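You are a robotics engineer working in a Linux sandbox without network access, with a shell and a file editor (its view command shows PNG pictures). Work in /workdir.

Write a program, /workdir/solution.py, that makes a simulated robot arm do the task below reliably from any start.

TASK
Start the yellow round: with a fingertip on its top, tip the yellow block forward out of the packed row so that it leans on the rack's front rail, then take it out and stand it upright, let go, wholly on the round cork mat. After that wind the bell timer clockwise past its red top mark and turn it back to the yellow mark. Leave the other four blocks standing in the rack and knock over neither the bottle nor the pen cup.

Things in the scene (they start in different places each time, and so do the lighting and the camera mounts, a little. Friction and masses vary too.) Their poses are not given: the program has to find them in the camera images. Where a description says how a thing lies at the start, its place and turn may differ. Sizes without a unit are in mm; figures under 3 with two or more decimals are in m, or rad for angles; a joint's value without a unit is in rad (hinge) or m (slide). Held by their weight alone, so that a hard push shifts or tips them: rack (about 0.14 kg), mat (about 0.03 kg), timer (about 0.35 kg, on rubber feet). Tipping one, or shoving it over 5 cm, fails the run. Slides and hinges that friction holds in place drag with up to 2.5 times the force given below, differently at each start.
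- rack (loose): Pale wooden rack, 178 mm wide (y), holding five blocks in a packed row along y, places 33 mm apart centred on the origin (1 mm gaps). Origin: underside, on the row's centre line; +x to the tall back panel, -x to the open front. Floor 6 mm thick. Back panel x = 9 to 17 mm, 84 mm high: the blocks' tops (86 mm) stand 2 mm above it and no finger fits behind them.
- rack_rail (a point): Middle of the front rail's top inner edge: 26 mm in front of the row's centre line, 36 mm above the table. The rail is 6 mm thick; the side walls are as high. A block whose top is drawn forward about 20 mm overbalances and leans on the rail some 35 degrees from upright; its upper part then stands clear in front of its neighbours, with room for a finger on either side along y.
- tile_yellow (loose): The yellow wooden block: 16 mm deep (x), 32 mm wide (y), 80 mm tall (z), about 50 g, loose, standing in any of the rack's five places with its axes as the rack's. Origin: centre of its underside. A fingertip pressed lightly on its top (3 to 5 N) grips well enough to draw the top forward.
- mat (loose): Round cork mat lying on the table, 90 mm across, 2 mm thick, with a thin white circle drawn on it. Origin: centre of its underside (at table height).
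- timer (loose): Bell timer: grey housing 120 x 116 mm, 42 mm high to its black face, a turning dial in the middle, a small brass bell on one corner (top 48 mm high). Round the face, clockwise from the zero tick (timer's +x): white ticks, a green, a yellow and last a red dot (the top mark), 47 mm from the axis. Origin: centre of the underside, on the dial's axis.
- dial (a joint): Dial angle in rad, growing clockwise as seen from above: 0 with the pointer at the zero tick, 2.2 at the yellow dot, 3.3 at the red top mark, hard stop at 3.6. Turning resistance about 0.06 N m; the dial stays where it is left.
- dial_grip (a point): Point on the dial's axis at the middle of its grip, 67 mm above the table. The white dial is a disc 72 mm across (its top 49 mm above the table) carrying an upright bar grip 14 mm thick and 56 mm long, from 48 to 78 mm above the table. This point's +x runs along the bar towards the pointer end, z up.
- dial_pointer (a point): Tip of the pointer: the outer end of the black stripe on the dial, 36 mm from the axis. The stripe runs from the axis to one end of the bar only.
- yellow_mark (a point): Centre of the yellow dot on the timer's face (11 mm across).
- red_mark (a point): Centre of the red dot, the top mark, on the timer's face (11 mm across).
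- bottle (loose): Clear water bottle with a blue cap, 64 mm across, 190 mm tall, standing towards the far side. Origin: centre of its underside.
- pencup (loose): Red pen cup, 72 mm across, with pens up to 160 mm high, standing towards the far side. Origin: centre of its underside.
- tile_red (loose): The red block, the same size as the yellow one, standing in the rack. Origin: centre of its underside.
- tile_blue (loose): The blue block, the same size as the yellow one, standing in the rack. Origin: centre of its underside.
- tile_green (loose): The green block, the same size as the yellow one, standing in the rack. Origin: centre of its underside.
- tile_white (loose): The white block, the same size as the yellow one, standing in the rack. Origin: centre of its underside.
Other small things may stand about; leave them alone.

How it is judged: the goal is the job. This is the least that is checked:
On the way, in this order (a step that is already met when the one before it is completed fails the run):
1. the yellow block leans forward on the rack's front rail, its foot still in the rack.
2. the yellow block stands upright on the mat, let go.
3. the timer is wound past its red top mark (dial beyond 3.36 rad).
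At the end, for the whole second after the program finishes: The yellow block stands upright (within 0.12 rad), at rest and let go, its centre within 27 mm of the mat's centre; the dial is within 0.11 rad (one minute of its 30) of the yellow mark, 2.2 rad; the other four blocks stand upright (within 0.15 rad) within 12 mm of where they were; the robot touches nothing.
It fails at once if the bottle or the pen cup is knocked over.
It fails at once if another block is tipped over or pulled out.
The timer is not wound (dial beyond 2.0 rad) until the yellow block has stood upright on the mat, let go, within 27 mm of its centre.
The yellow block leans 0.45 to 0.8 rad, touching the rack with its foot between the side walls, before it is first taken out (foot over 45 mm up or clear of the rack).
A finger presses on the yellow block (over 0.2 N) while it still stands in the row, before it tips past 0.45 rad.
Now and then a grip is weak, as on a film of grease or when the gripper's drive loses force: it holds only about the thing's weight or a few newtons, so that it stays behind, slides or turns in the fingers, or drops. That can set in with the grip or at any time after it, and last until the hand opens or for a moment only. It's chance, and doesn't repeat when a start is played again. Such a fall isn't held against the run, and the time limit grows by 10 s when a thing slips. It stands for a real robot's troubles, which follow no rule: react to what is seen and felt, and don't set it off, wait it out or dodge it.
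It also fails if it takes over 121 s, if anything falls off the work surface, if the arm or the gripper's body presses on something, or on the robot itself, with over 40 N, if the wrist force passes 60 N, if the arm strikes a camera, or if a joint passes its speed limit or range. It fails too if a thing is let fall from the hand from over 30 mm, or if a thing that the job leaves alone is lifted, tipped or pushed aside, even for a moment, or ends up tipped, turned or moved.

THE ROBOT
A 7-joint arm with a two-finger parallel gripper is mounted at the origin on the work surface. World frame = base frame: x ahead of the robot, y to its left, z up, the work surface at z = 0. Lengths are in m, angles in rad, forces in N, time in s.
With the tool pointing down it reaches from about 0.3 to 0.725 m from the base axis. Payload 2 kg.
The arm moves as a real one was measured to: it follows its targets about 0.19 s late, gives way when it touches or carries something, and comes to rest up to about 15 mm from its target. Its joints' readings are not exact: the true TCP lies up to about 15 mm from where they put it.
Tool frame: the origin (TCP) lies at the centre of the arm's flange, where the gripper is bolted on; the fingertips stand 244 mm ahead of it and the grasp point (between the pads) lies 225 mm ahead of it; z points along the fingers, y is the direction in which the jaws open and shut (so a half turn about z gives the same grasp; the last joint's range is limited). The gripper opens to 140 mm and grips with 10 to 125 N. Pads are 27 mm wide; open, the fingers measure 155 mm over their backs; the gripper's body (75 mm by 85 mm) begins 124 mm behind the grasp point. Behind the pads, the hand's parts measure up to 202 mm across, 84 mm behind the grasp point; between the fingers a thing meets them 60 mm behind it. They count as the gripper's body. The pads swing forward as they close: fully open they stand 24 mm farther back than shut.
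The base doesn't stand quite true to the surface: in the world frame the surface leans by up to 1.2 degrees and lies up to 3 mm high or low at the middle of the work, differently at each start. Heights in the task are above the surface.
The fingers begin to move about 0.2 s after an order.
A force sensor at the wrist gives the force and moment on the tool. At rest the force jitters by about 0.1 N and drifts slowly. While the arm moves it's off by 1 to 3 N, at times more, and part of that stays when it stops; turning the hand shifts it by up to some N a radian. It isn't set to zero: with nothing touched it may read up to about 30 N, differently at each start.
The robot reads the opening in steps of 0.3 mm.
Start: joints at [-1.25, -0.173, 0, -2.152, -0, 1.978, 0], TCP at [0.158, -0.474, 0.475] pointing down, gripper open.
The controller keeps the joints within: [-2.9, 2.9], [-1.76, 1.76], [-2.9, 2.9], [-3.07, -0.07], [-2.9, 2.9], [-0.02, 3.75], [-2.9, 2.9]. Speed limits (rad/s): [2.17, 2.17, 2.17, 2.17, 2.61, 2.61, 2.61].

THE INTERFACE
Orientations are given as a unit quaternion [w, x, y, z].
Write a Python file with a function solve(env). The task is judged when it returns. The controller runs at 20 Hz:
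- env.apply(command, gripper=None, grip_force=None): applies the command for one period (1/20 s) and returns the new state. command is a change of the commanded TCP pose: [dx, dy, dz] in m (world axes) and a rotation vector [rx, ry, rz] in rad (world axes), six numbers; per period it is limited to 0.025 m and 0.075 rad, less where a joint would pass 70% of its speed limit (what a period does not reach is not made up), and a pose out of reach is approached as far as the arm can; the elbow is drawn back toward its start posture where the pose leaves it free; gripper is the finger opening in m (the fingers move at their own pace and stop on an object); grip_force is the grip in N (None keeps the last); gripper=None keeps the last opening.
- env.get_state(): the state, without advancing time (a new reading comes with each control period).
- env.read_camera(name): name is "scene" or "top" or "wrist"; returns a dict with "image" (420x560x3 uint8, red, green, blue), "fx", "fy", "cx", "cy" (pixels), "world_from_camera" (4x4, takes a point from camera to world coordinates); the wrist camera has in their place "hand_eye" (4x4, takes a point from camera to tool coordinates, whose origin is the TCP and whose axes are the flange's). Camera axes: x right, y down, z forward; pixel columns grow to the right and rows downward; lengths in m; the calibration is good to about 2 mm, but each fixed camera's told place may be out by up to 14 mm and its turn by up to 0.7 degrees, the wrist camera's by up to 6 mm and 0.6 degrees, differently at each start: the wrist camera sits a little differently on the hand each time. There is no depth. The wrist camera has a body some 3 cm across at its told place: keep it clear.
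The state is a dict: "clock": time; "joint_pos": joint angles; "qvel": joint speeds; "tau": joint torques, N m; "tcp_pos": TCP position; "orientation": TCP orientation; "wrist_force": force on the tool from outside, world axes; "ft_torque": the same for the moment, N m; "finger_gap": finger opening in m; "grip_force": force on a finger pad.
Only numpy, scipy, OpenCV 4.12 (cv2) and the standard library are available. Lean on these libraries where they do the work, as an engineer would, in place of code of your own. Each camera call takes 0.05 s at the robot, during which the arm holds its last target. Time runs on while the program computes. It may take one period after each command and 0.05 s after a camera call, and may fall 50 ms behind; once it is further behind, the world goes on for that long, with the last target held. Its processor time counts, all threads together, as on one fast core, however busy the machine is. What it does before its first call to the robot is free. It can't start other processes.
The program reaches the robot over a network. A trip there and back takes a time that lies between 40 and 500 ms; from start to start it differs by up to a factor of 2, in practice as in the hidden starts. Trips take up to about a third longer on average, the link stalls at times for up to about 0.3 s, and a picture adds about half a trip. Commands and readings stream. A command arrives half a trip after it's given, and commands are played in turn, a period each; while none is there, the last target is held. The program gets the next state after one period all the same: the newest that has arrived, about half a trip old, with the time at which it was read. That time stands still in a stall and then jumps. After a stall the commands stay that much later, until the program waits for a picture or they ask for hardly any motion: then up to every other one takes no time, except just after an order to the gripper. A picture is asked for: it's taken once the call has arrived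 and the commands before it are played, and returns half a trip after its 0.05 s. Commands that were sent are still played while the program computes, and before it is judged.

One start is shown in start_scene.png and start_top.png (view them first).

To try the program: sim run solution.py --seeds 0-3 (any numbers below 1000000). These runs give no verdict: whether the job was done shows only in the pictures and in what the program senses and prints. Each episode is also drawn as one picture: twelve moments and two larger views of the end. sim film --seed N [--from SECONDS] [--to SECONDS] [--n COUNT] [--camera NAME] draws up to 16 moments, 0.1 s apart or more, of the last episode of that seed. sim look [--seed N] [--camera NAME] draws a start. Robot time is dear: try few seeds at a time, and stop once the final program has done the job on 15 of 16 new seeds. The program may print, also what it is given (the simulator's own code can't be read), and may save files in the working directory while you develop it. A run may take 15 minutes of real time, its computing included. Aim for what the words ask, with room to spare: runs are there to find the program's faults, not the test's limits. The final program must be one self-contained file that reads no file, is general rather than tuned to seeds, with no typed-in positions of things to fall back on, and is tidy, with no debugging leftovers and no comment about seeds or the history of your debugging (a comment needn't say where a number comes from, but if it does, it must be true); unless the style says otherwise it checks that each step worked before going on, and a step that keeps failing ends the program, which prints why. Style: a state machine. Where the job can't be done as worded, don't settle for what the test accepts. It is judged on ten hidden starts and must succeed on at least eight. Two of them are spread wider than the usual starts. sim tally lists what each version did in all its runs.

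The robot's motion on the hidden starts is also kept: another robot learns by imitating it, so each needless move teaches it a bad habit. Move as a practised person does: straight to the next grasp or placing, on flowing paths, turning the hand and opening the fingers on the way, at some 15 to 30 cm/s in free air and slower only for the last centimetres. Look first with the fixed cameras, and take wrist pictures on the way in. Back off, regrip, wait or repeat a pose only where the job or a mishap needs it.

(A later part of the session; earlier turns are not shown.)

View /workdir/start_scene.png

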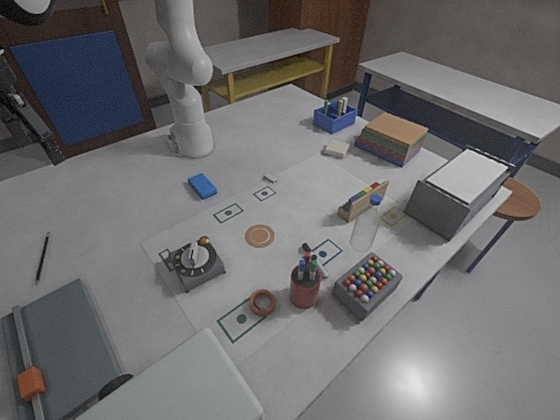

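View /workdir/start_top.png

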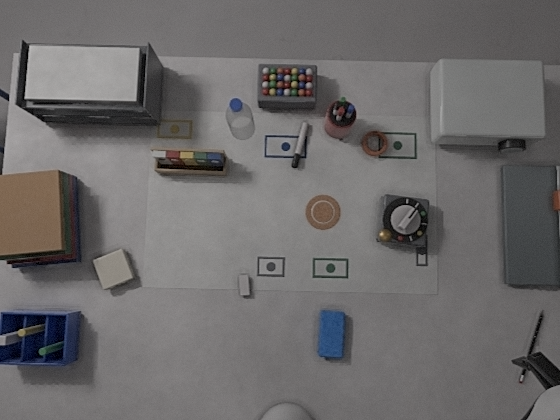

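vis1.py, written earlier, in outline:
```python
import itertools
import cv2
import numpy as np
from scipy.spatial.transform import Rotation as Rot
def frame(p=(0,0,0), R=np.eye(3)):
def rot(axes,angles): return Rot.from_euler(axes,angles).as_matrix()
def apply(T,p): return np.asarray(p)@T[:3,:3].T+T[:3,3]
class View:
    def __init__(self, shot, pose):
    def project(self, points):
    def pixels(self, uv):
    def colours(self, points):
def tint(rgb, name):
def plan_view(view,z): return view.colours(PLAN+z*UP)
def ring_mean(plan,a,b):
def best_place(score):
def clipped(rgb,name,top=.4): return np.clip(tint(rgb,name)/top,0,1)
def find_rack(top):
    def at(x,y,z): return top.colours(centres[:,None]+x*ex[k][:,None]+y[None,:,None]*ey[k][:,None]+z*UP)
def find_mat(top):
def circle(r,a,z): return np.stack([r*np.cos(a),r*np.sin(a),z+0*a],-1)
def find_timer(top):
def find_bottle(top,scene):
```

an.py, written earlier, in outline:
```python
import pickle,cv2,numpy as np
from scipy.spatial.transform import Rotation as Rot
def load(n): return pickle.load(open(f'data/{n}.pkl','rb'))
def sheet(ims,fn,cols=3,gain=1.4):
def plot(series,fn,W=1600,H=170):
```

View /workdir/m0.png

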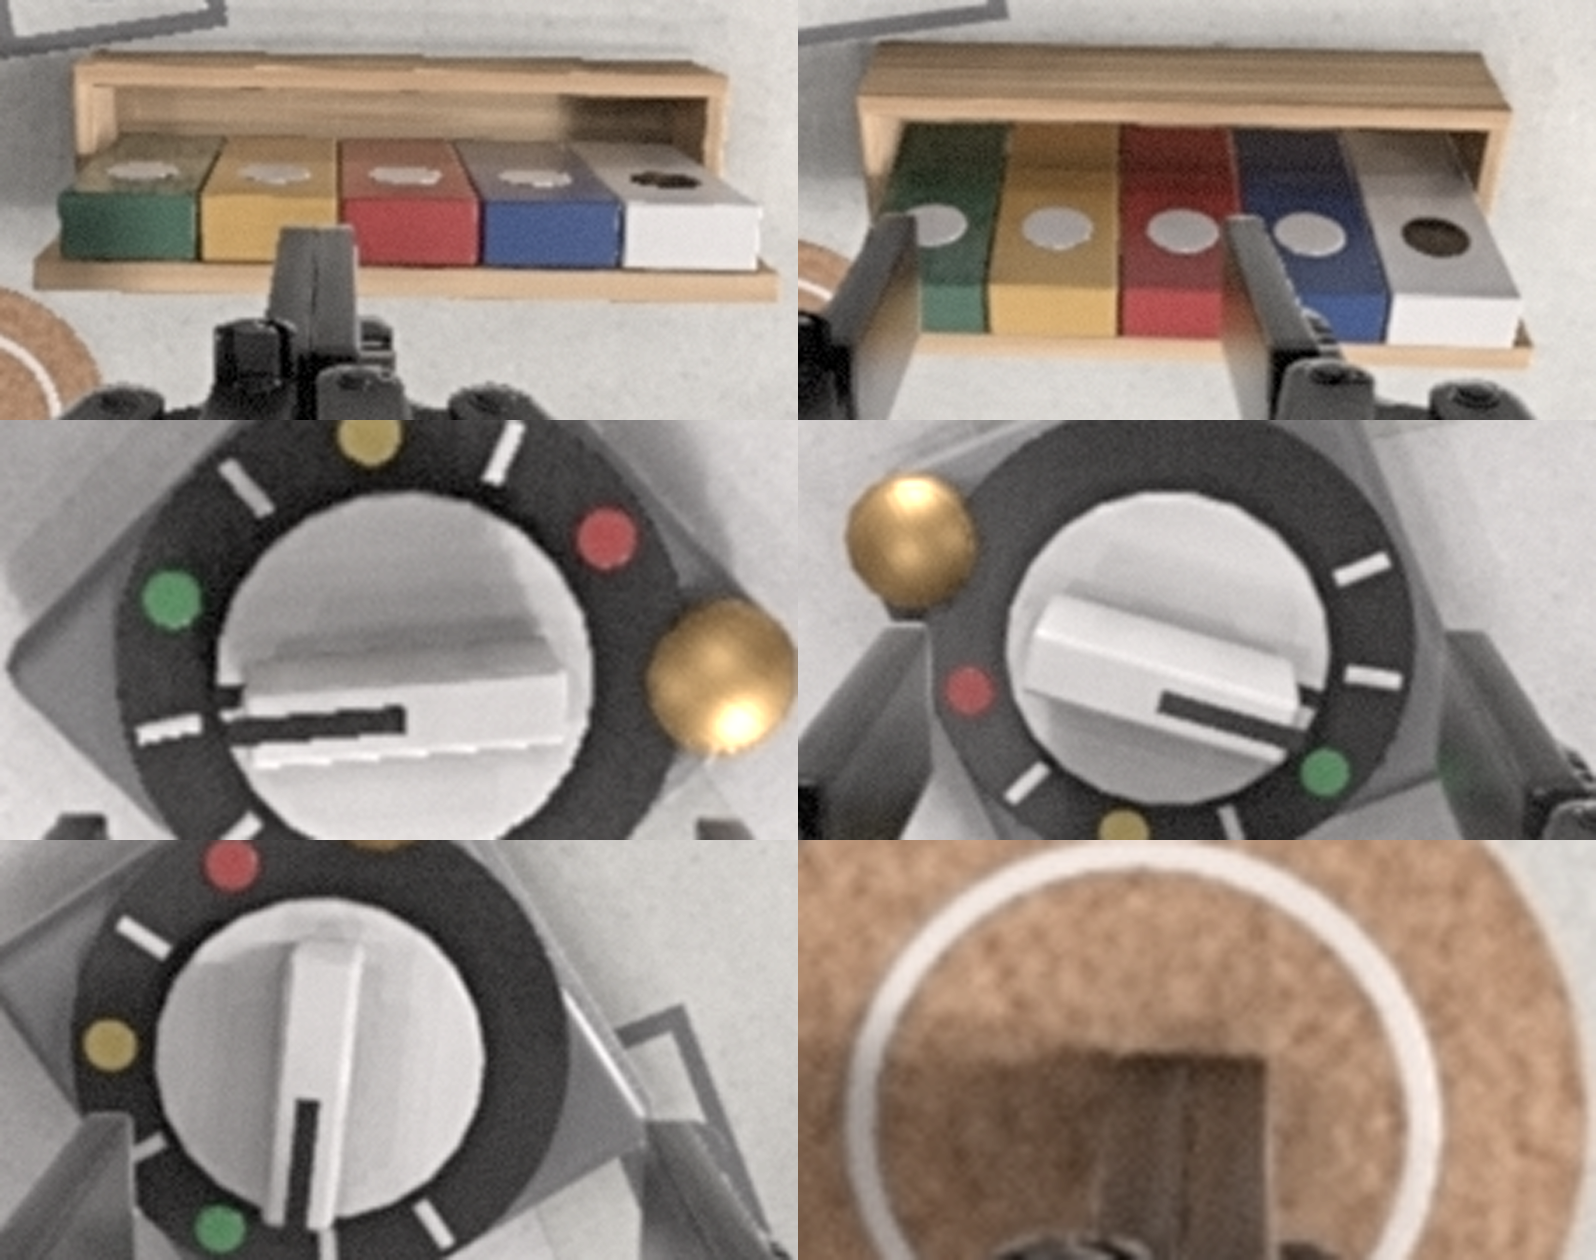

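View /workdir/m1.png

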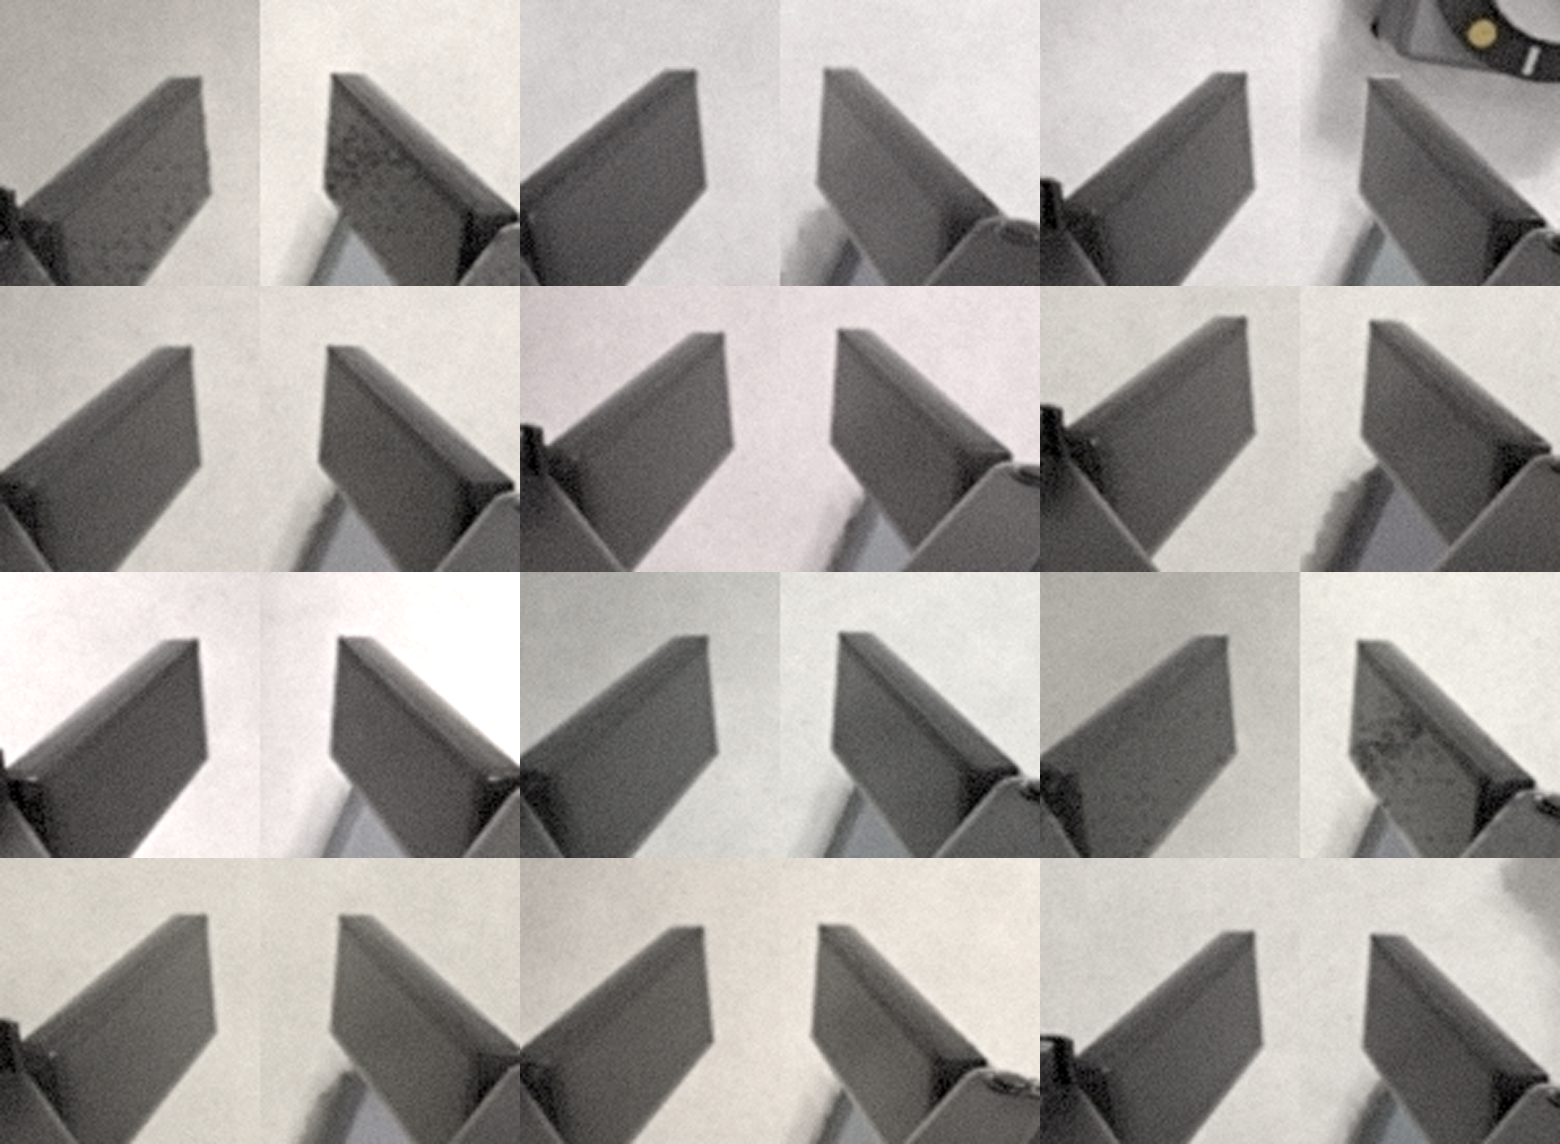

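```bash
cd /workdir; cat > vis2.py <<'E'
from vis1 import *
from scipy.optimize import least_squares
def segments(pairs,step=.003):
    """points along segments with their directions"""
    out=[]
    for a,b in np.asarray(pairs,float):
        L=np.linalg.norm(b-a);n=max(2,int(L/step));u=(np.arange(n)+.5)/n
        out.append(np.stack([a+u[:,None]*(b-a),np.tile((b-a)/L,(n,1))],1))
    return np.concatenate(out)
def rim(r,z,n=48,c=(0,0)):
    a=np.linspace(0,2*np.pi,n,endpoint=False)
    return np.stack([circle(r,a,z)+[*c,0],circle(1,a+np.pi/2,0)],1)
def find_edges(view,T,edges,reach,contrast):
    uv=view.project(apply(T,edges[:,0]));t=view.project(apply(T,edges[:,0]+1e-4*edges[:,1]))-uv
    t/=np.linalg.norm(t,axis=1,keepdims=True);n=np.c_[t[:,1],-t[:,0]]
    s=np.arange(-reach-1,reach+1.1,.5)
    prof=np.mean([view.pixels(uv[:,None]+s[:,None]*n[:,None]+k*t[:,None]) for k in(-1,0,1)],0)
    g=contrast(prof[:,4:]-prof[:,:-4]);s=s[2:-2]
    i=np.argmax(g*(1-.4*(s/reach)**2),1).clip(1,len(s)-2);r=np.arange(len(g))
    a,b,c=g[r,i-1],g[r,i],g[r,i+1]
    off=s[i]+.5*np.clip((a-c)/(2*np.minimum(a-2*b+c,-1e-6)),-1,1)
    return uv+off[:,None]*n,n,b
darker_inside=lambda d:d.mean(-1)
anyc=lambda d:np.linalg.norm(d,axis=-1)/3**.5
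def fit(view,place,edges,x0,sigma,reaches,contrast=anyc,least=.04):
    x=np.array(x0,float);sigma=np.array(sigma)
    for reach in reaches:
        q,n,g=find_edges(view,place(x),edges,reach,contrast);ok=g>least
        f=lambda x:((view.project(apply(place(x),edges[ok,0]))-q[ok])*n[ok]).sum(1)
        x=least_squares(lambda x:np.r_[f(x),(x-x0)/sigma],x,x_scale=sigma,loss='soft_l1' if reach>3 else 'cauchy',f_scale=max(.7,reach/5),max_nfev=8).x
    e=np.full(len(edges),np.nan);e[ok]=f(x)
    return x,e,q
def six(x): return frame(x[:3],Rot.from_rotvec(x[3:6]).as_matrix())
def pad_edges(g,zt,w=.0135,th=.0075):
    P=[]
    for s in(1,-1):
        c=np.array([[-w,s*(g/2+th),zt-.045],[-w,s*(g/2+th),zt],[-w,s*g/2,zt],[w,s*g/2,zt],[w,s*g/2,zt-.02]])[::s]
        P+=list(zip(c[:-1],c[1:]))
    return segments(P,.0015)
def draw(im,view,T,edges,q=None,k=4):
    for p in view.project(apply(T,edges[:,0])): cv2.circle(im,tuple(np.int32((p+.5)*k)),1,(0,255,0),-1)
    if q is not None:
        for p in q: cv2.circle(im,tuple(np.int32((p+.5)*k)),1,(0,0,255),-1)
def big(shot,k=4): return cv2.resize(shot['image'][...,::-1],None,fx=k,fy=k,interpolation=cv2.INTER_CUBIC)
def tcp(s): return frame(s['tcp_pos'],Rot.from_quat(s['orientation'],scalar_first=True).as_matrix())
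E
python3 - <<'E'
from an import *
from vis2 import *
E=pad_edges(.14,.22);X=[];ims=[];Es=[]
for s in range(24):
    d=load(f's{s:03d}')['wrist'];H=d['hand_eye'];v=View(d,H)
    place=lambda x:H@six(x)@np.linalg.inv(H)
    x,e,q=fit(v,place,E,np.zeros(6),[.004]*3+[.004]*3,[16,8,4,2],darker_inside)
    X.append(x);Es.append(e);print(s,x*1e3,np.nanmedian(abs(e)),np.mean(abs(e)<1))
    if s<4:
        im=big(d);draw(im,v,place(x),E,q);ims.append(im[900:1350,300:1950])
print(np.mean(X,0)*1e3,np.std(X,0)*1e3);print(np.nanmedian(Es,0).round(1))
sheet(ims[:3],'m0.png',1)
E
```

View /workdir/m0.png

```text
0 [ 3.1893  5.912  -2.8186  0.0904 -8.1852 -3.5227] 0.30017444380183284 0.7424242424242424
1 [-3.8054  4.9322 -2.2858  0.7553 -1.3841 -2.3575] 0.16240199386367543 0.7348484848484849
2 [ 1.7294  6.5205 -0.4258  0.3075 -0.3532 10.1679] 0.2159360373904503 0.7045454545454546
3 [ 0.359   2.6845 -4.5936  0.1546 -2.0861 -1.7609] 0.20740740279340528 0.7575757575757576
4 [ 0.0705  0.1728  2.0663  0.9798 -0.4965 -5.2826] 0.20794768055735097 0.7424242424242424
5 [ 1.6235 -2.1092 -0.9237  1.9425  0.3297  5.0896] 0.15553730080954242 0.7348484848484849
6 [ 1.8082  3.6692 -5.9084  0.2268 -0.491  -3.2065] 0.24594979520067442 0.7575757575757576
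7 [-1.2877  2.9559 -3.3799 -0.5361 -0.4061 -3.5166] 0.2340463976804159 0.7803030303030303
8 [-1.6363  4.2119 -3.0155  0.4079  0.868   6.4301] 0.22120027082299626 0.7424242424242424
9 [ 2.6127  4.4044 -3.8737 11.0045  0.5621  1.7476] 0.19678265740894824 0.7348484848484849
10 [-3.5769  5.1009  1.6168  1.8057 -2.1161 -2.8454] 0.19925630519710125 0.7348484848484849
11 [1.069  6.4679 1.1416 0.698  6.5824 3.9445] 0.1710832323638245 0.7272727272727273
12 [-0.5506  1.8794 -6.4875  2.2669 -0.736   1.9673] 0.20015742241557383 0.7272727272727273
13 [ 3.3907  4.3665 -4.755   8.7966  1.1835  4.3099] 0.1762678124785438 0.7651515151515151
14 [ 1.512   5.4062 -2.473   2.983  -1.6125 -0.7298] 0.1744442856613212 0.7348484848484849
15 [-5.4181  2.3756 -5.7781 -1.389  -0.5851  1.092 ] 0.2562296386359531 0.7651515151515151
16 [-0.6452  6.2796 -4.1924  0.6532  0.1963  4.1358] 0.19780608400572425 0.7348484848484849
17 [-0.5163  0.1922 -6.9676  1.5507  0.4001  7.7121] 0.15953404378895938 0.7424242424242424
18 [ 1.204   6.8392 -5.0794  1.4517 -0.5905  5.3368] 0.1486295832123952 0.7348484848484849
19 [-2.6422  5.1343 -1.9888  9.4255 -0.9766  8.219 ] 0.170766000010688 0.7424242424242424
20 [ 0.3288  2.8328 -4.4929 -0.0111 -0.8339 -1.2393] 0.2273475831961987 0.75
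21 [ 0.5015  1.1357 -3.9702  2.5155  1.7854  2.7379] 0.20187330146850554 0.7348484848484849
22 [ 1.1214  4.5056  0.4818  5.0212 -0.0104 -2.3556] 0.18172305160646374 0.7424242424242424
23 [ 1.0192  5.0266 -6.3257 -0.0645  0.5889  6.6592] 0.2296672034496293 0.75
[ 0.0608  3.7874 -3.1012  2.1265 -0.3486  1.7805] [2.1785 2.2488 2.577  3.1683 2.3339 4.3234]
[ 0.1  0.1  0.   0.1  0.   0.   0.   0.   0.   0.1  0.1  0.   0.1  0.1  0.1  0.1  0.1  0.2  0.2  0.2  0.2  0.2  0.2  0.2  0.2  0.2  0.3  0.3  0.3  0.3 -0.5 -1.2 -1.3 -1.2 -1.3 -0.2  0.   0.2  0.1
  0.1  0.1  0.1  0.1  0.1  0.1  0.1  0.   0.   0.   0.   0.   0.   1.   2.2  2.2  2.2  2.2  2.2  2.2  2.2  2.2  2.2  2.2  2.2  2.2  2.2  2.2  1.3  2.2  2.2  2.2  2.2  2.2  2.2  2.3  2.3  2.3  2.3
  2.3  1.4  0.3  0.1  0.1  0.1  0.   0.   0.1  0.1  0.1  0.1  0.1  0.1  0.   0.1  0.1  0.2 -0.1 -1.3 -1.2 -1.3 -1.1 -0.6  0.4  0.4  0.4  0.4  0.3  0.3  0.3  0.2  0.2  0.2  0.2  0.2  0.2  0.2  0.1
  0.1  0.1  0.1  0.   0.  -0.  -0.  -0.  -0.  -0.  -0.1 -0.  -0.  -0.1 -0.1]
```

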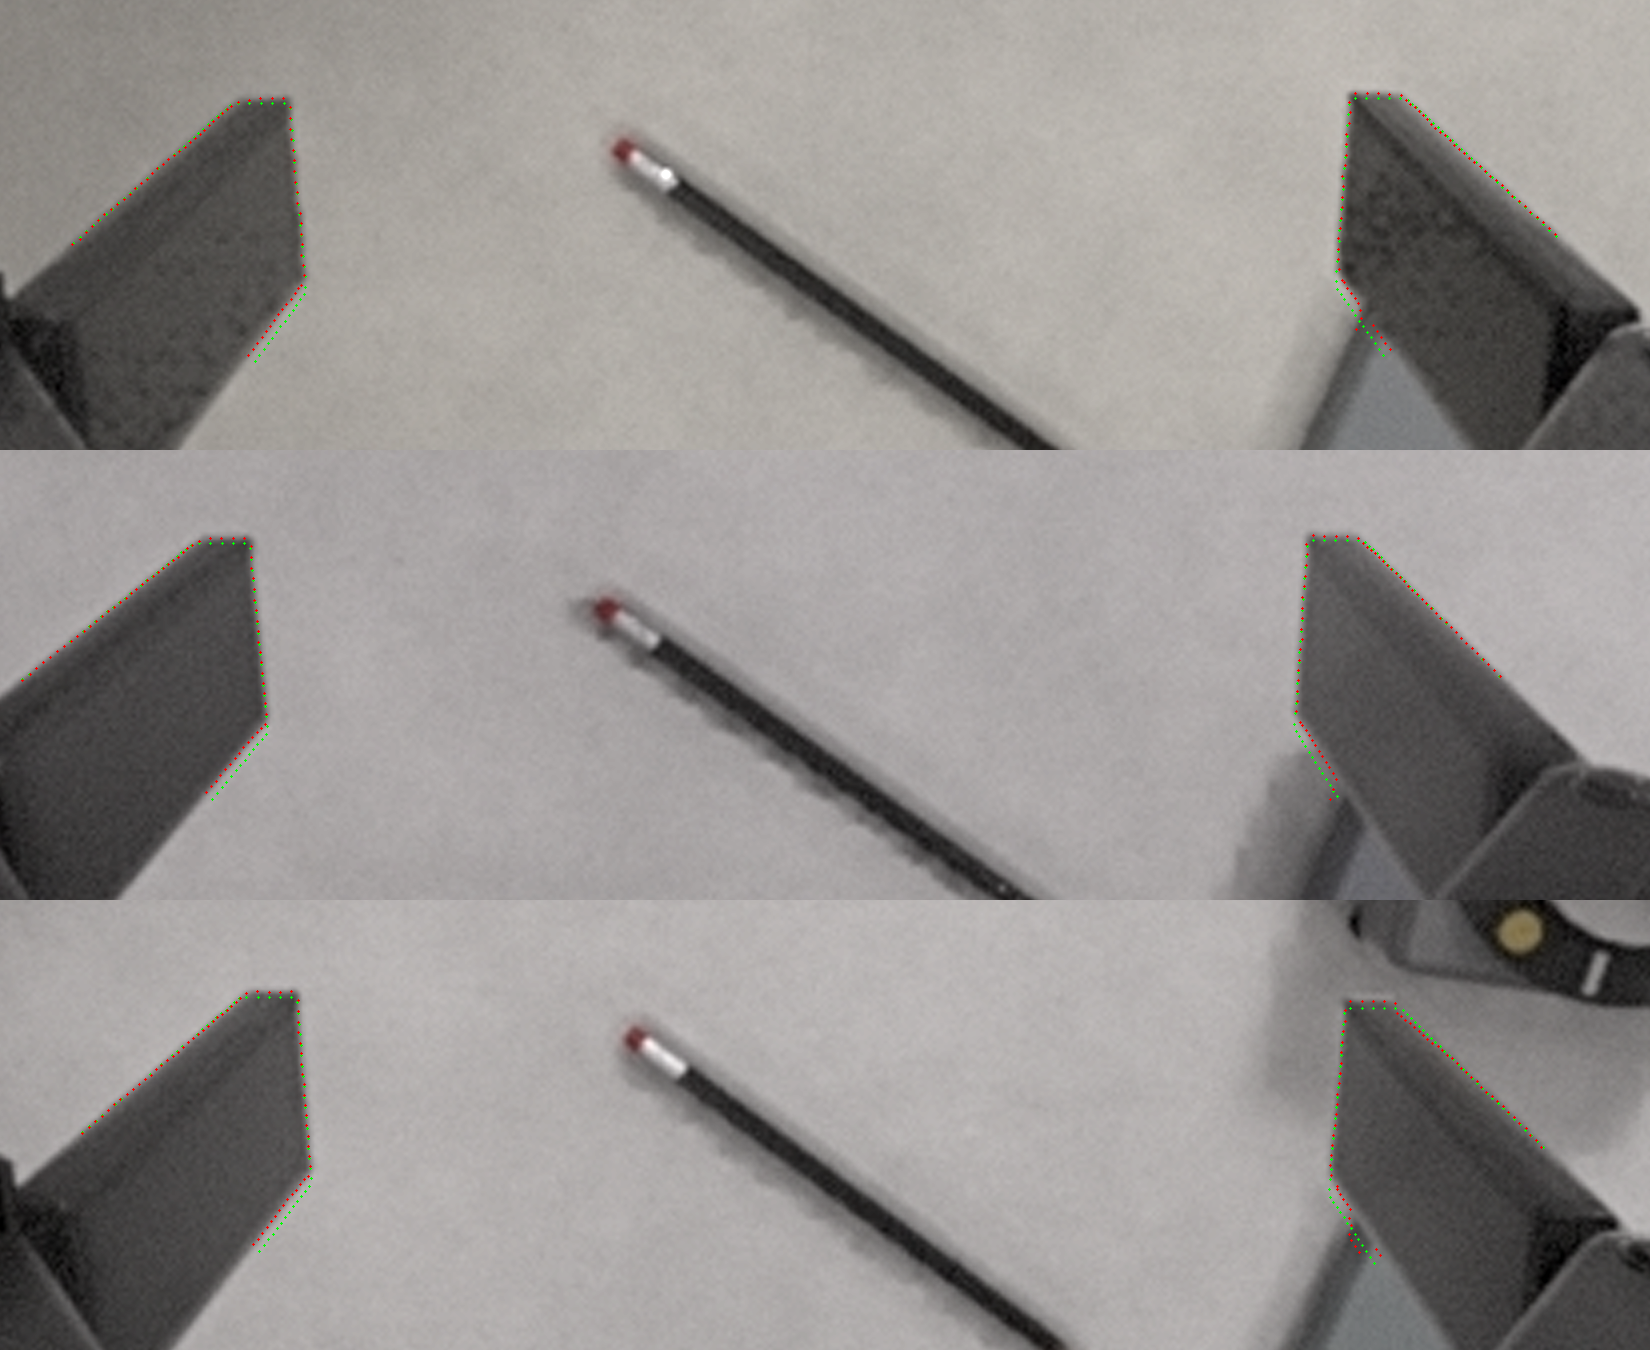

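```bash
cd /workdir; cat > t1.py <<'E'
from an import *
from vis2 import *
for w,th in((.0129,.0075),(.0129,.0085),(.0127,.009),(.0125,.009)):
    E=pad_edges(.14,.22,w,th);X=[];Es=[]
    for s in range(24):
        d=load(f's{s:03d}')['wrist'];H=d['hand_eye'];v=View(d,H)
        place=lambda x:H@six(x)@np.linalg.inv(H)
        x,e,q=fit(v,place,E,np.zeros(6),[.004]*3+[.004]*3,[16,8,4,2],darker_inside);X.append(x);Es.append(e)
    print(w,th,np.mean(X,0)*1e3,np.std(X,0)*1e3);print(np.nanmedian(Es,0).round(1)[::3])
r=load('p1_2');P=r['pics'][1:]
d=P[0][1];H=d['hand_eye'];place=lambda x:H@six(x)@np.linalg.inv(H)
x,e,q=fit(View(d,H),place,pad_edges(.14,.22,.0128,.0087),np.zeros(6),[.004]*6,[16,8,4,2],darker_inside);print(x)
HE=np.linalg.inv(place(x))@H
top=View(r['pics'][0][1],r['pics'][0][1]['world_from_camera']);tm=find_timer(top);print(tm)
def flat(x): return frame(x[:3],rot('z',x[3]))
dots=np.concatenate([rim(.0055,.042,14,circle(.047,np.array(-a),0)[:2]) for a in(1.1,2.2,3.3)])
ims=[]
for He in (H,HE):
  print()
  for k in(8,9,10,11):
    v=View(P[k][1],tcp(P[k][2])@He)
    G=np.stack(np.meshgrid(np.arange(-.04,.04,.002),np.arange(-.04,.04,.002),[0],np.arange(-.2,.2,.05)),-1).reshape(-1,4)+[*tm[0],tm[2]]
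    sc=sum(tint(v.colours((G[:,:3]+circle(.047,G[:,3]-a,.042)).reshape(-1,8,3)),n).ravel() for n,a in(('green',1.1),('yellow',2.2),('red',3.3)))
    x,e,q=fit(v,flat,dots,G[sc.argmax()],[.02,.02,.02,.2],[5,3,2])
    print(x,np.nanmedian(abs(e)))
    if He is HE:
        F=flat(x);g=np.stack(np.meshgrid(np.arange(-300,300)*.00025,np.arange(-300,300)*.00025,[0]),-1)[:,:,0]
        for z in(.042,.078):
            im=np.uint8(np.clip(v.colours(apply(F,g+[0,0,z]))[...,::-1]*150,0,255))
            for rr in((36,41,53,56) if z<.05 else (2,7,28,32)):cv2.circle(im,(300,300),rr*4,(0,255,0))
            ims.append(im[50:550,50:550])
  for k in(5,6,7):
    v=View(P[k][1],tcp(P[k][2])@He);E=rim(.045,.002,80);E=E[E[:,0,0]<.02]
    x,e,q=fit(v,frame,E,[.548,-.016,0],[.02]*3,[20,10,4,2]);print('mat',x,np.nanmedian(abs(e)),apply(tcp(P[k][2]),[0,0,.244]))
sheet(ims,'m0.png',4,1)
E
python3 t1.py
```

View /workdir/m0.png

```text
0.0129 0.0075 [ 0.1012  3.7374 -3.3227  5.1622 -0.5104  1.9204] [2.2302 2.1612 2.5666 4.8376 2.5562 4.297 ]
[ 0.1  0.1  0.   0.1  0.2  0.2  0.3  0.3  0.4  0.4 -0.3 -0.9  0.   0.1  0.1  0.1  0.   0.1  0.6  0.7  0.7  0.7  1.6  1.2  1.2  1.1  0.5  0.1  0.2  0.1  0.1  0.2 -1.1 -0.5  0.5  0.4  0.3  0.3  0.2
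  0.1  0.  -0.  -0.1 -0.1]
0.0129 0.0085 [ 0.1403  4.0194 -3.0749  1.9795 -0.596   2.692 ] [2.1869 2.2662 2.5684 3.0219 2.1323 4.3684]
[ 0.2  0.  -0.   0.1  0.1  0.1  0.2  0.2  0.2  0.2 -1.  -2.5  0.1  0.1  0.   0.  -0.   0.2  1.7  1.8  1.8  1.8  2.   2.3  2.3  2.2  0.9  0.1  0.1  0.   0.1  0.1 -2.8 -0.9  0.3  0.3  0.2  0.2  0.1
  0.  -0.  -0.1 -0.1  0. ]
0.0127 0.009 [ 0.0965  4.2618 -3.0248  2.1041 -0.3987  2.9335] [2.142  2.2758 2.5739 3.1509 1.5997 4.4284]
[ 0.2  0.  -0.   0.   0.1  0.1  0.2  0.2  0.2  0.2 -0.9 -2.8  0.2  0.   0.  -0.  -0.   1.7  1.7  1.7  1.8  1.8  2.3  2.3  2.4  2.2  0.2 -0.   0.1 -0.  -0.  -3.  -3.   0.3  0.3  0.2  0.2  0.1  0.
 -0.  -0.  -0.   0. ]
0.0125 0.009 [ 0.1172  4.2039 -3.0878  2.8958 -0.4738  3.0178] [2.1657 2.2622 2.5763 3.6033 1.8295 4.3982]
[ 0.2  0.1  0.   0.1  0.1  0.1  0.2  0.2  0.2  0.2 -1.  -2.7  0.2  0.1  0.   0.  -0.   1.3  1.1  1.2  1.2  1.3  1.9  1.9  1.9  1.8  0.1  0.   0.1 -0.  -0.  -2.9 -2.9  0.4  0.3  0.2  0.2  0.1  0.1
 -0.  -0.  -0.1  0. ]
[ 0.0018  0.0069 -0.0004  0.0004 -0.0004  0.011 ]
(array([ 0.392, -0.397,  0.   ]), np.float32(0.41887248), np.float64(0.1584073464101854), np.float32(1.2384111), np.float64(0.7499999999999951))

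[ 0.3803 -0.4065 -0.0017  0.1662] 0.10677687775176965
[ 0.3812 -0.4047 -0.0023  0.1695] 0.14665464820928836
[ 0.3849 -0.4103 -0.0022  0.1676] 0.11772110421986946
[ 0.3803 -0.4148 -0.0017  0.1642] 0.1532668729427194
mat [ 0.5702 -0.0178 -0.1079] 0.4410867178949658 [ 0.5507 -0.0199  0.1982]
mat [ 0.5578 -0.0158 -0.0529] 0.9508351297636461 [ 0.5459 -0.0187  0.0306]
mat [ 0.5468 -0.0215  0.0003] 0.1797082736557595 [ 0.5469 -0.0175  0.0032]

[ 0.3782 -0.4128 -0.0035  0.1772] 0.10843071999077954
[ 0.379  -0.4111 -0.0041  0.1805] 0.15329879513525563
[ 0.3784 -0.4093 -0.0039  0.1781] 0.11132346617266162
[ 0.3804 -0.4082 -0.0035  0.1756] 0.15995548833081613
mat [ 0.5691 -0.0207 -0.107 ] 0.6072406862581552 [ 0.5507 -0.0199  0.1982]
mat [ 0.5612 -0.015  -0.0643] 0.6337116895269221 [ 0.5459 -0.0187  0.0306]
mat [ 0.5645 -0.0155 -0.0569] 0.6121441303677229 [ 0.5469 -0.0175  0.0032]
```

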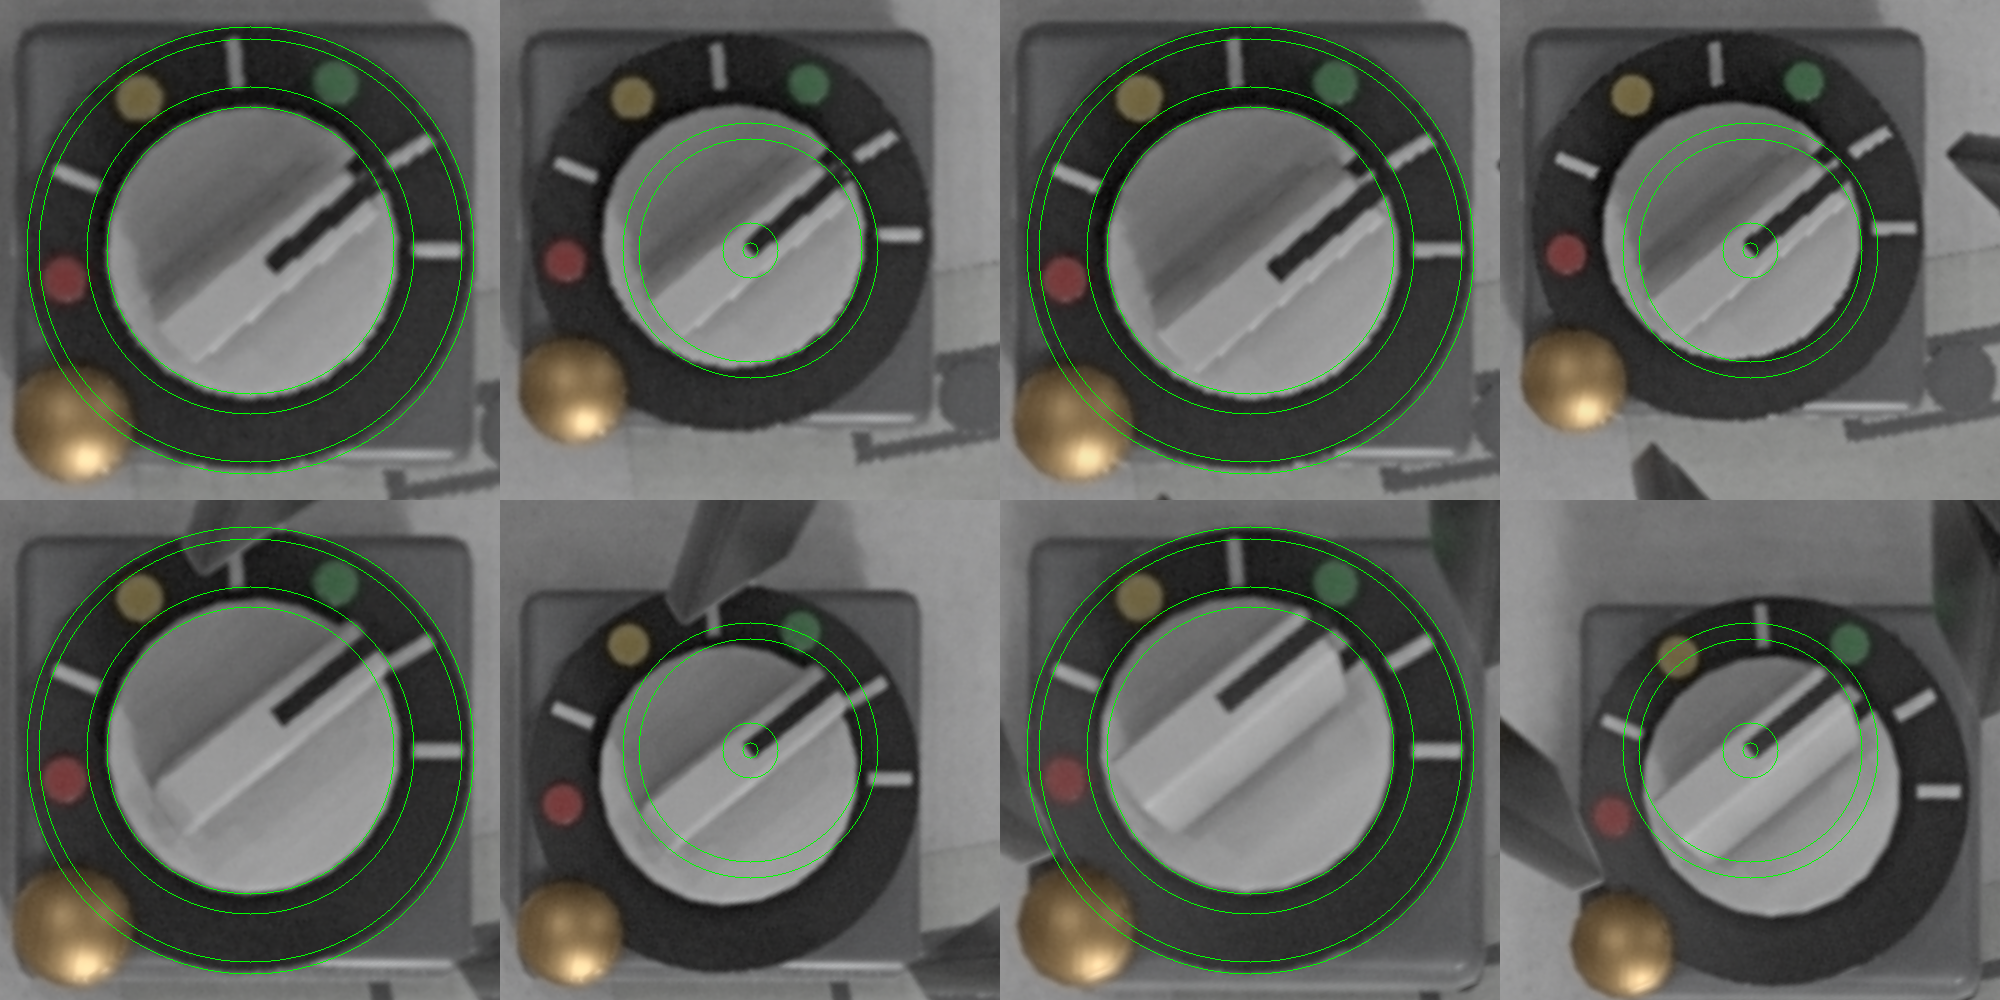

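```bash
cd /workdir; cat > t2.py <<'E'
from an import *
from vis2 import *
r=load('p1_2');P=r['pics'][1:]
top=View(r['pics'][0][1],r['pics'][0][1]['world_from_camera']);tm=find_timer(top)
def flat(x): return frame(x[:3],rot('z',x[3]))
dots=np.concatenate([rim(.0055,.042,14,circle(.047,np.array(-a),0)[:2]) for a in(1.1,2.2,3.3)])
D=[load(f's{s:03d}')['wrist'] for s in range(24)];H=D[0]['hand_eye'];V=[View(d,H) for d in D]
place=lambda x:H@six(x)@np.linalg.inv(H)
for w,th,zt in((.0129,.0065,.22),(.0129,.006,.22),(.0127,.0065,.22),(.0125,.0065,.217),(.0127,.0063,.217),(.0125,.006,.215)):
    E=pad_edges(.14,zt,w,th);X=[];Es=[]
    for v in V:
        x,e,q=fit(v,place,E,np.zeros(6),[.004]*3+[.003]*3,[16,8,4,2],darker_inside);X.append(x);Es.append(e)
    print(w,th,zt,np.mean(X,0)*1e3,np.std(X,0)*1e3);print(np.nanmedian(Es,0).round(1)[::3])
    HE=np.linalg.inv(place(X[2]))@H
    for k in(9,10,11):
        v=View(P[k][1],tcp(P[k][2])@HE)
        x,e,q=fit(v,flat,dots,[.379,-.41,-.003,.177],[.02,.02,.02,.2],[5,3,2]);print('   ',x,apply(np.linalg.inv(tcp(P[k][2])),x[:3]+[0,0,.042]))
    v=View(P[7][1],tcp(P[7][2])@HE);E=rim(.045,0,80);E=E[E[:,0,0]<.02]
    x,e,q=fit(v,frame,E,[.545,-.02,0],[.02]*3,[6,4,2]);print('   mat',x,np.nanmedian(abs(e)),apply(tcp(P[7][2]),[0,0,.244]))
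    for k,g in((2,0),(4,.06),(5,0),(8,.085)):
        v=View(P[k][1],HE);E=pad_edges(g,.24,w,th)
        if g==0:E=E[(E[:,0,0]<-w+1e-5)&(E[:,0,2]>.22)]
        x,e,q=fit(v,frame,E,[0,0,0],[.01]*3,[8,4,2],darker_inside);print('   gap',g,x+[0,0,.24],np.nanmedian(abs(e)))
E
python3 t2.py
```

```text
0.0129 0.0065 0.22 [ 0.0267  1.7756 -3.3843 -1.4685 -0.2256  0.8424] [2.1371 2.2269 2.5485 2.8739 2.2387 4.3213]
[ 0.  -0.1 -0.  -0.  -0.  -0.   0.   0.   0.   0.1  0.1 -0.2  0.2  0.1  0.1  0.   0.   0.2 -0.  -0.  -0.  -0.1  1.5  0.4  0.4  0.4 -0.  -0.1  0.  -0.   0.  -0.3  0.1  0.3  0.2  0.1  0.1  0.1  0.
  0.  -0.  -0.   0. ]
    [ 0.38   -0.4096 -0.0042  0.1784] [-0.0162  0.001   0.3168]
    [ 0.38   -0.41   -0.004   0.1763] [-0.0021  0.0163  0.3164]
    [ 0.3799 -0.4098 -0.0036  0.1736] [0.0159 0.0052 0.3159]
   mat [ 0.5422 -0.0231  0.0005] 0.1618805896013812 [ 0.5469 -0.0175  0.0032]
   gap 0 [-0.0049  0.0001  0.2277] 0.10849638217777144
   gap 0.06 [-0.0004  0.0004  0.2386] 0.437181449084694
   gap 0 [-0.0051  0.0001  0.2282] 0.08342018840427567
   gap 0.085 [-0.0004  0.0001  0.2367] 0.14486198549974058
0.0129 0.006 0.22 [-0.0166  0.272  -3.3117 -7.7098 -0.0532  0.4129] [2.1162 2.0786 2.5497 4.9779 2.074  4.3552]
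[ 0.1 -0.  -0.1 -0.1 -0.2 -0.1 -0.2 -0.2 -0.3 -0.3  0.3  0.1  0.1  0.1  0.  -0.  -0.1 -0.  -0.3 -0.2 -0.3 -0.4  1.1  0.   0.   0.1 -0.1 -0.1 -0.  -0.1  0.  -0.3  0.5  0.1 -0.1 -0.1 -0.1 -0.  -0.
 -0.1 -0.   0.   0.1]
    [ 0.3795 -0.4103 -0.0039  0.1786] [-0.017   0.001   0.3165]
    [ 0.3792 -0.4098 -0.0047  0.1776] [-0.0029  0.0163  0.3171]
    [ 0.3801 -0.4091 -0.0043  0.1742] [0.0151 0.0052 0.3166]
   mat [ 0.542  -0.0231  0.0004] 0.13881355920363397 [ 0.5469 -0.0175  0.0032]
   gap 0 [-0.0098 -0.0002  0.2108] 0.10349438205685571
   gap 0.06 [-0.0009  0.0004  0.238 ] 0.3883443127213198
   gap 0 [-0.0096 -0.0002  0.2125] 0.07323471085441413
   gap 0.085 [-0.0008  0.0001  0.2367] 0.11450141926538179
0.0127 0.0065 0.22 [ 0.0419  1.1603 -3.3043 -3.8525 -0.2912  0.7658] [2.1321 2.2192 2.5373 3.9492 2.1454 4.2784]
[ 0.  -0.1 -0.1 -0.1 -0.1 -0.1 -0.1 -0.1 -0.1 -0.1 -0.1 -0.4  0.2  0.1  0.1  0.   0.  -0.3 -0.4 -0.4 -0.5  1.4  0.5 -0.  -0.   0.1 -0.  -0.   0.   0.   0.2  0.   0.4  0.1  0.   0.   0.   0.  -0.
 -0.  -0.  -0. ]
    [ 0.3801 -0.4096 -0.0041  0.1777] [-0.0161  0.001   0.3167]
    [ 0.38   -0.4101 -0.004   0.1758] [-0.002   0.0163  0.3164]
    [ 0.3798 -0.4099 -0.0036  0.1731] [0.016  0.0052 0.3159]
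   mat [ 0.5423 -0.0231  0.0005] 0.1744416774858153 [ 0.5469 -0.0175  0.0032]
   gap 0 [-0.005   0.0001  0.2275] 0.10961483026763223
   gap 0.06 [-0.0004  0.0004  0.2388] 0.39241623495089684
   gap 0 [-0.0051  0.0001  0.2282] 0.08816060253577904
   gap 0.085 [-0.0004  0.0001  0.2368] 0.1050756233899916
0.0125 0.0065 0.217 [ 0.1073  0.0402 -0.3543 -5.2835 -0.5873  0.9594] [2.1156 2.1848 2.5585 4.4813 2.2102 4.2437]
[ 0.1 -0.1 -0.  -0.1 -0.1 -0.1 -0.1 -0.1 -0.2 -0.2 -0.1 -0.4  0.2  0.1  0.1  0.   0.  -0.7 -0.9 -0.9 -1.   1.  -0.4 -0.4 -0.4 -0.1  0.  -0.   0.1  0.1  0.2 -0.1  0.2 -0.  -0.  -0.  -0.  -0.  -0.1
 -0.1 -0.  -0. ]
    [ 0.3801 -0.4096 -0.0011  0.1782] [-0.0162  0.001   0.3137]
    [ 0.38   -0.4101 -0.0012  0.1763] [-0.0021  0.0163  0.3135]
    [ 0.3799 -0.4099 -0.0008  0.1735] [0.016  0.0052 0.3131]
   mat [ 0.5424 -0.023   0.0035] 0.1528114514330203 [ 0.5469 -0.0175  0.0032]
   gap 0 [-0.0053  0.0001  0.2238] 0.09311682720344325
   gap 0.06 [-0.0004  0.0004  0.2359] 0.4242768390673873
   gap 0 [-0.0052  0.0001  0.2252] 0.08544018185074398
   gap 0.085 [-0.0004  0.0001  0.2338] 0.08193469248537678
0.0127 0.0063 0.217 [ 0.0642 -0.0685 -0.3696 -6.1225 -0.3686  0.7598] [2.1183 2.1735 2.5531 4.6109 2.1253 4.2846]
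[ 0.1 -0.1 -0.1 -0.1 -0.1 -0.1 -0.1 -0.1 -0.2 -0.2  0.  -0.2  0.2  0.1  0.1 -0.   0.  -0.4 -0.5 -0.5 -0.6  1.4  0.2 -0.1 -0.1  0.  -0.  -0.   0.   0.   0.2  0.2  0.4 -0.  -0.  -0.  -0.  -0.  -0.
 -0.  -0.   0. ]
    [ 0.38   -0.4097 -0.0011  0.1783] [-0.0162  0.001   0.3137]
    [ 0.38   -0.4101 -0.0012  0.1765] [-0.0021  0.0163  0.3136]
    [ 0.3799 -0.4098 -0.0008  0.1734] [0.0159 0.0052 0.3131]
   mat [ 0.5424 -0.023   0.0034] 0.17965877836643432 [ 0.5469 -0.0175  0.0032]
   gap 0 [-0.0068  0.      0.2184] 0.11221391872849731
   gap 0.06 [-0.0005  0.0004  0.2353] 0.33429359333625697
   gap 0 [-0.0069 -0.      0.2189] 0.08161653755751505
   gap 0.085 [-0.0005  0.0001  0.2337] 0.08912483585869305
0.0125 0.006 0.215 [  0.215   -1.8162   1.6296 -11.1071  -1.027    0.9598] [2.0521 2.1732 2.5807 5.3109 2.3291 4.1905]
[ 0.2  0.  -0.  -0.1 -0.2 -0.2 -0.3 -0.3 -0.4 -0.4  0.2  0.   0.2  0.1  0.  -0.1 -0.1 -1.  -1.2 -1.2 -1.3  0.7 -0.5 -0.8 -0.7 -0.3 -0.1 -0.1 -0.  -0.   0.1  0.3  0.4 -0.2 -0.2 -0.2 -0.2 -0.2 -0.1
 -0.1 -0.   0. ]
    [ 0.3795 -0.4104  0.0013  0.1788] [-0.0171  0.001   0.3114]
    [ 0.3792 -0.4098  0.0001  0.1785] [-0.003   0.0163  0.3123]
    [ 0.3802 -0.4091  0.0004  0.1744] [0.0151 0.0052 0.3118]
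   mat [ 0.5423 -0.023   0.0054] 0.142931350694684 [ 0.5469 -0.0175  0.0032]
   gap 0 [-0.0095 -0.0001  0.2069] 0.09295272184185076
   gap 0.06 [-0.0009  0.0004  0.2333] 0.3203260145588308
   gap 0 [-0.0097 -0.0002  0.2074] 0.08660559876436899
   gap 0.085 [-0.0008  0.0001  0.2317] 0.23948350797554302
```

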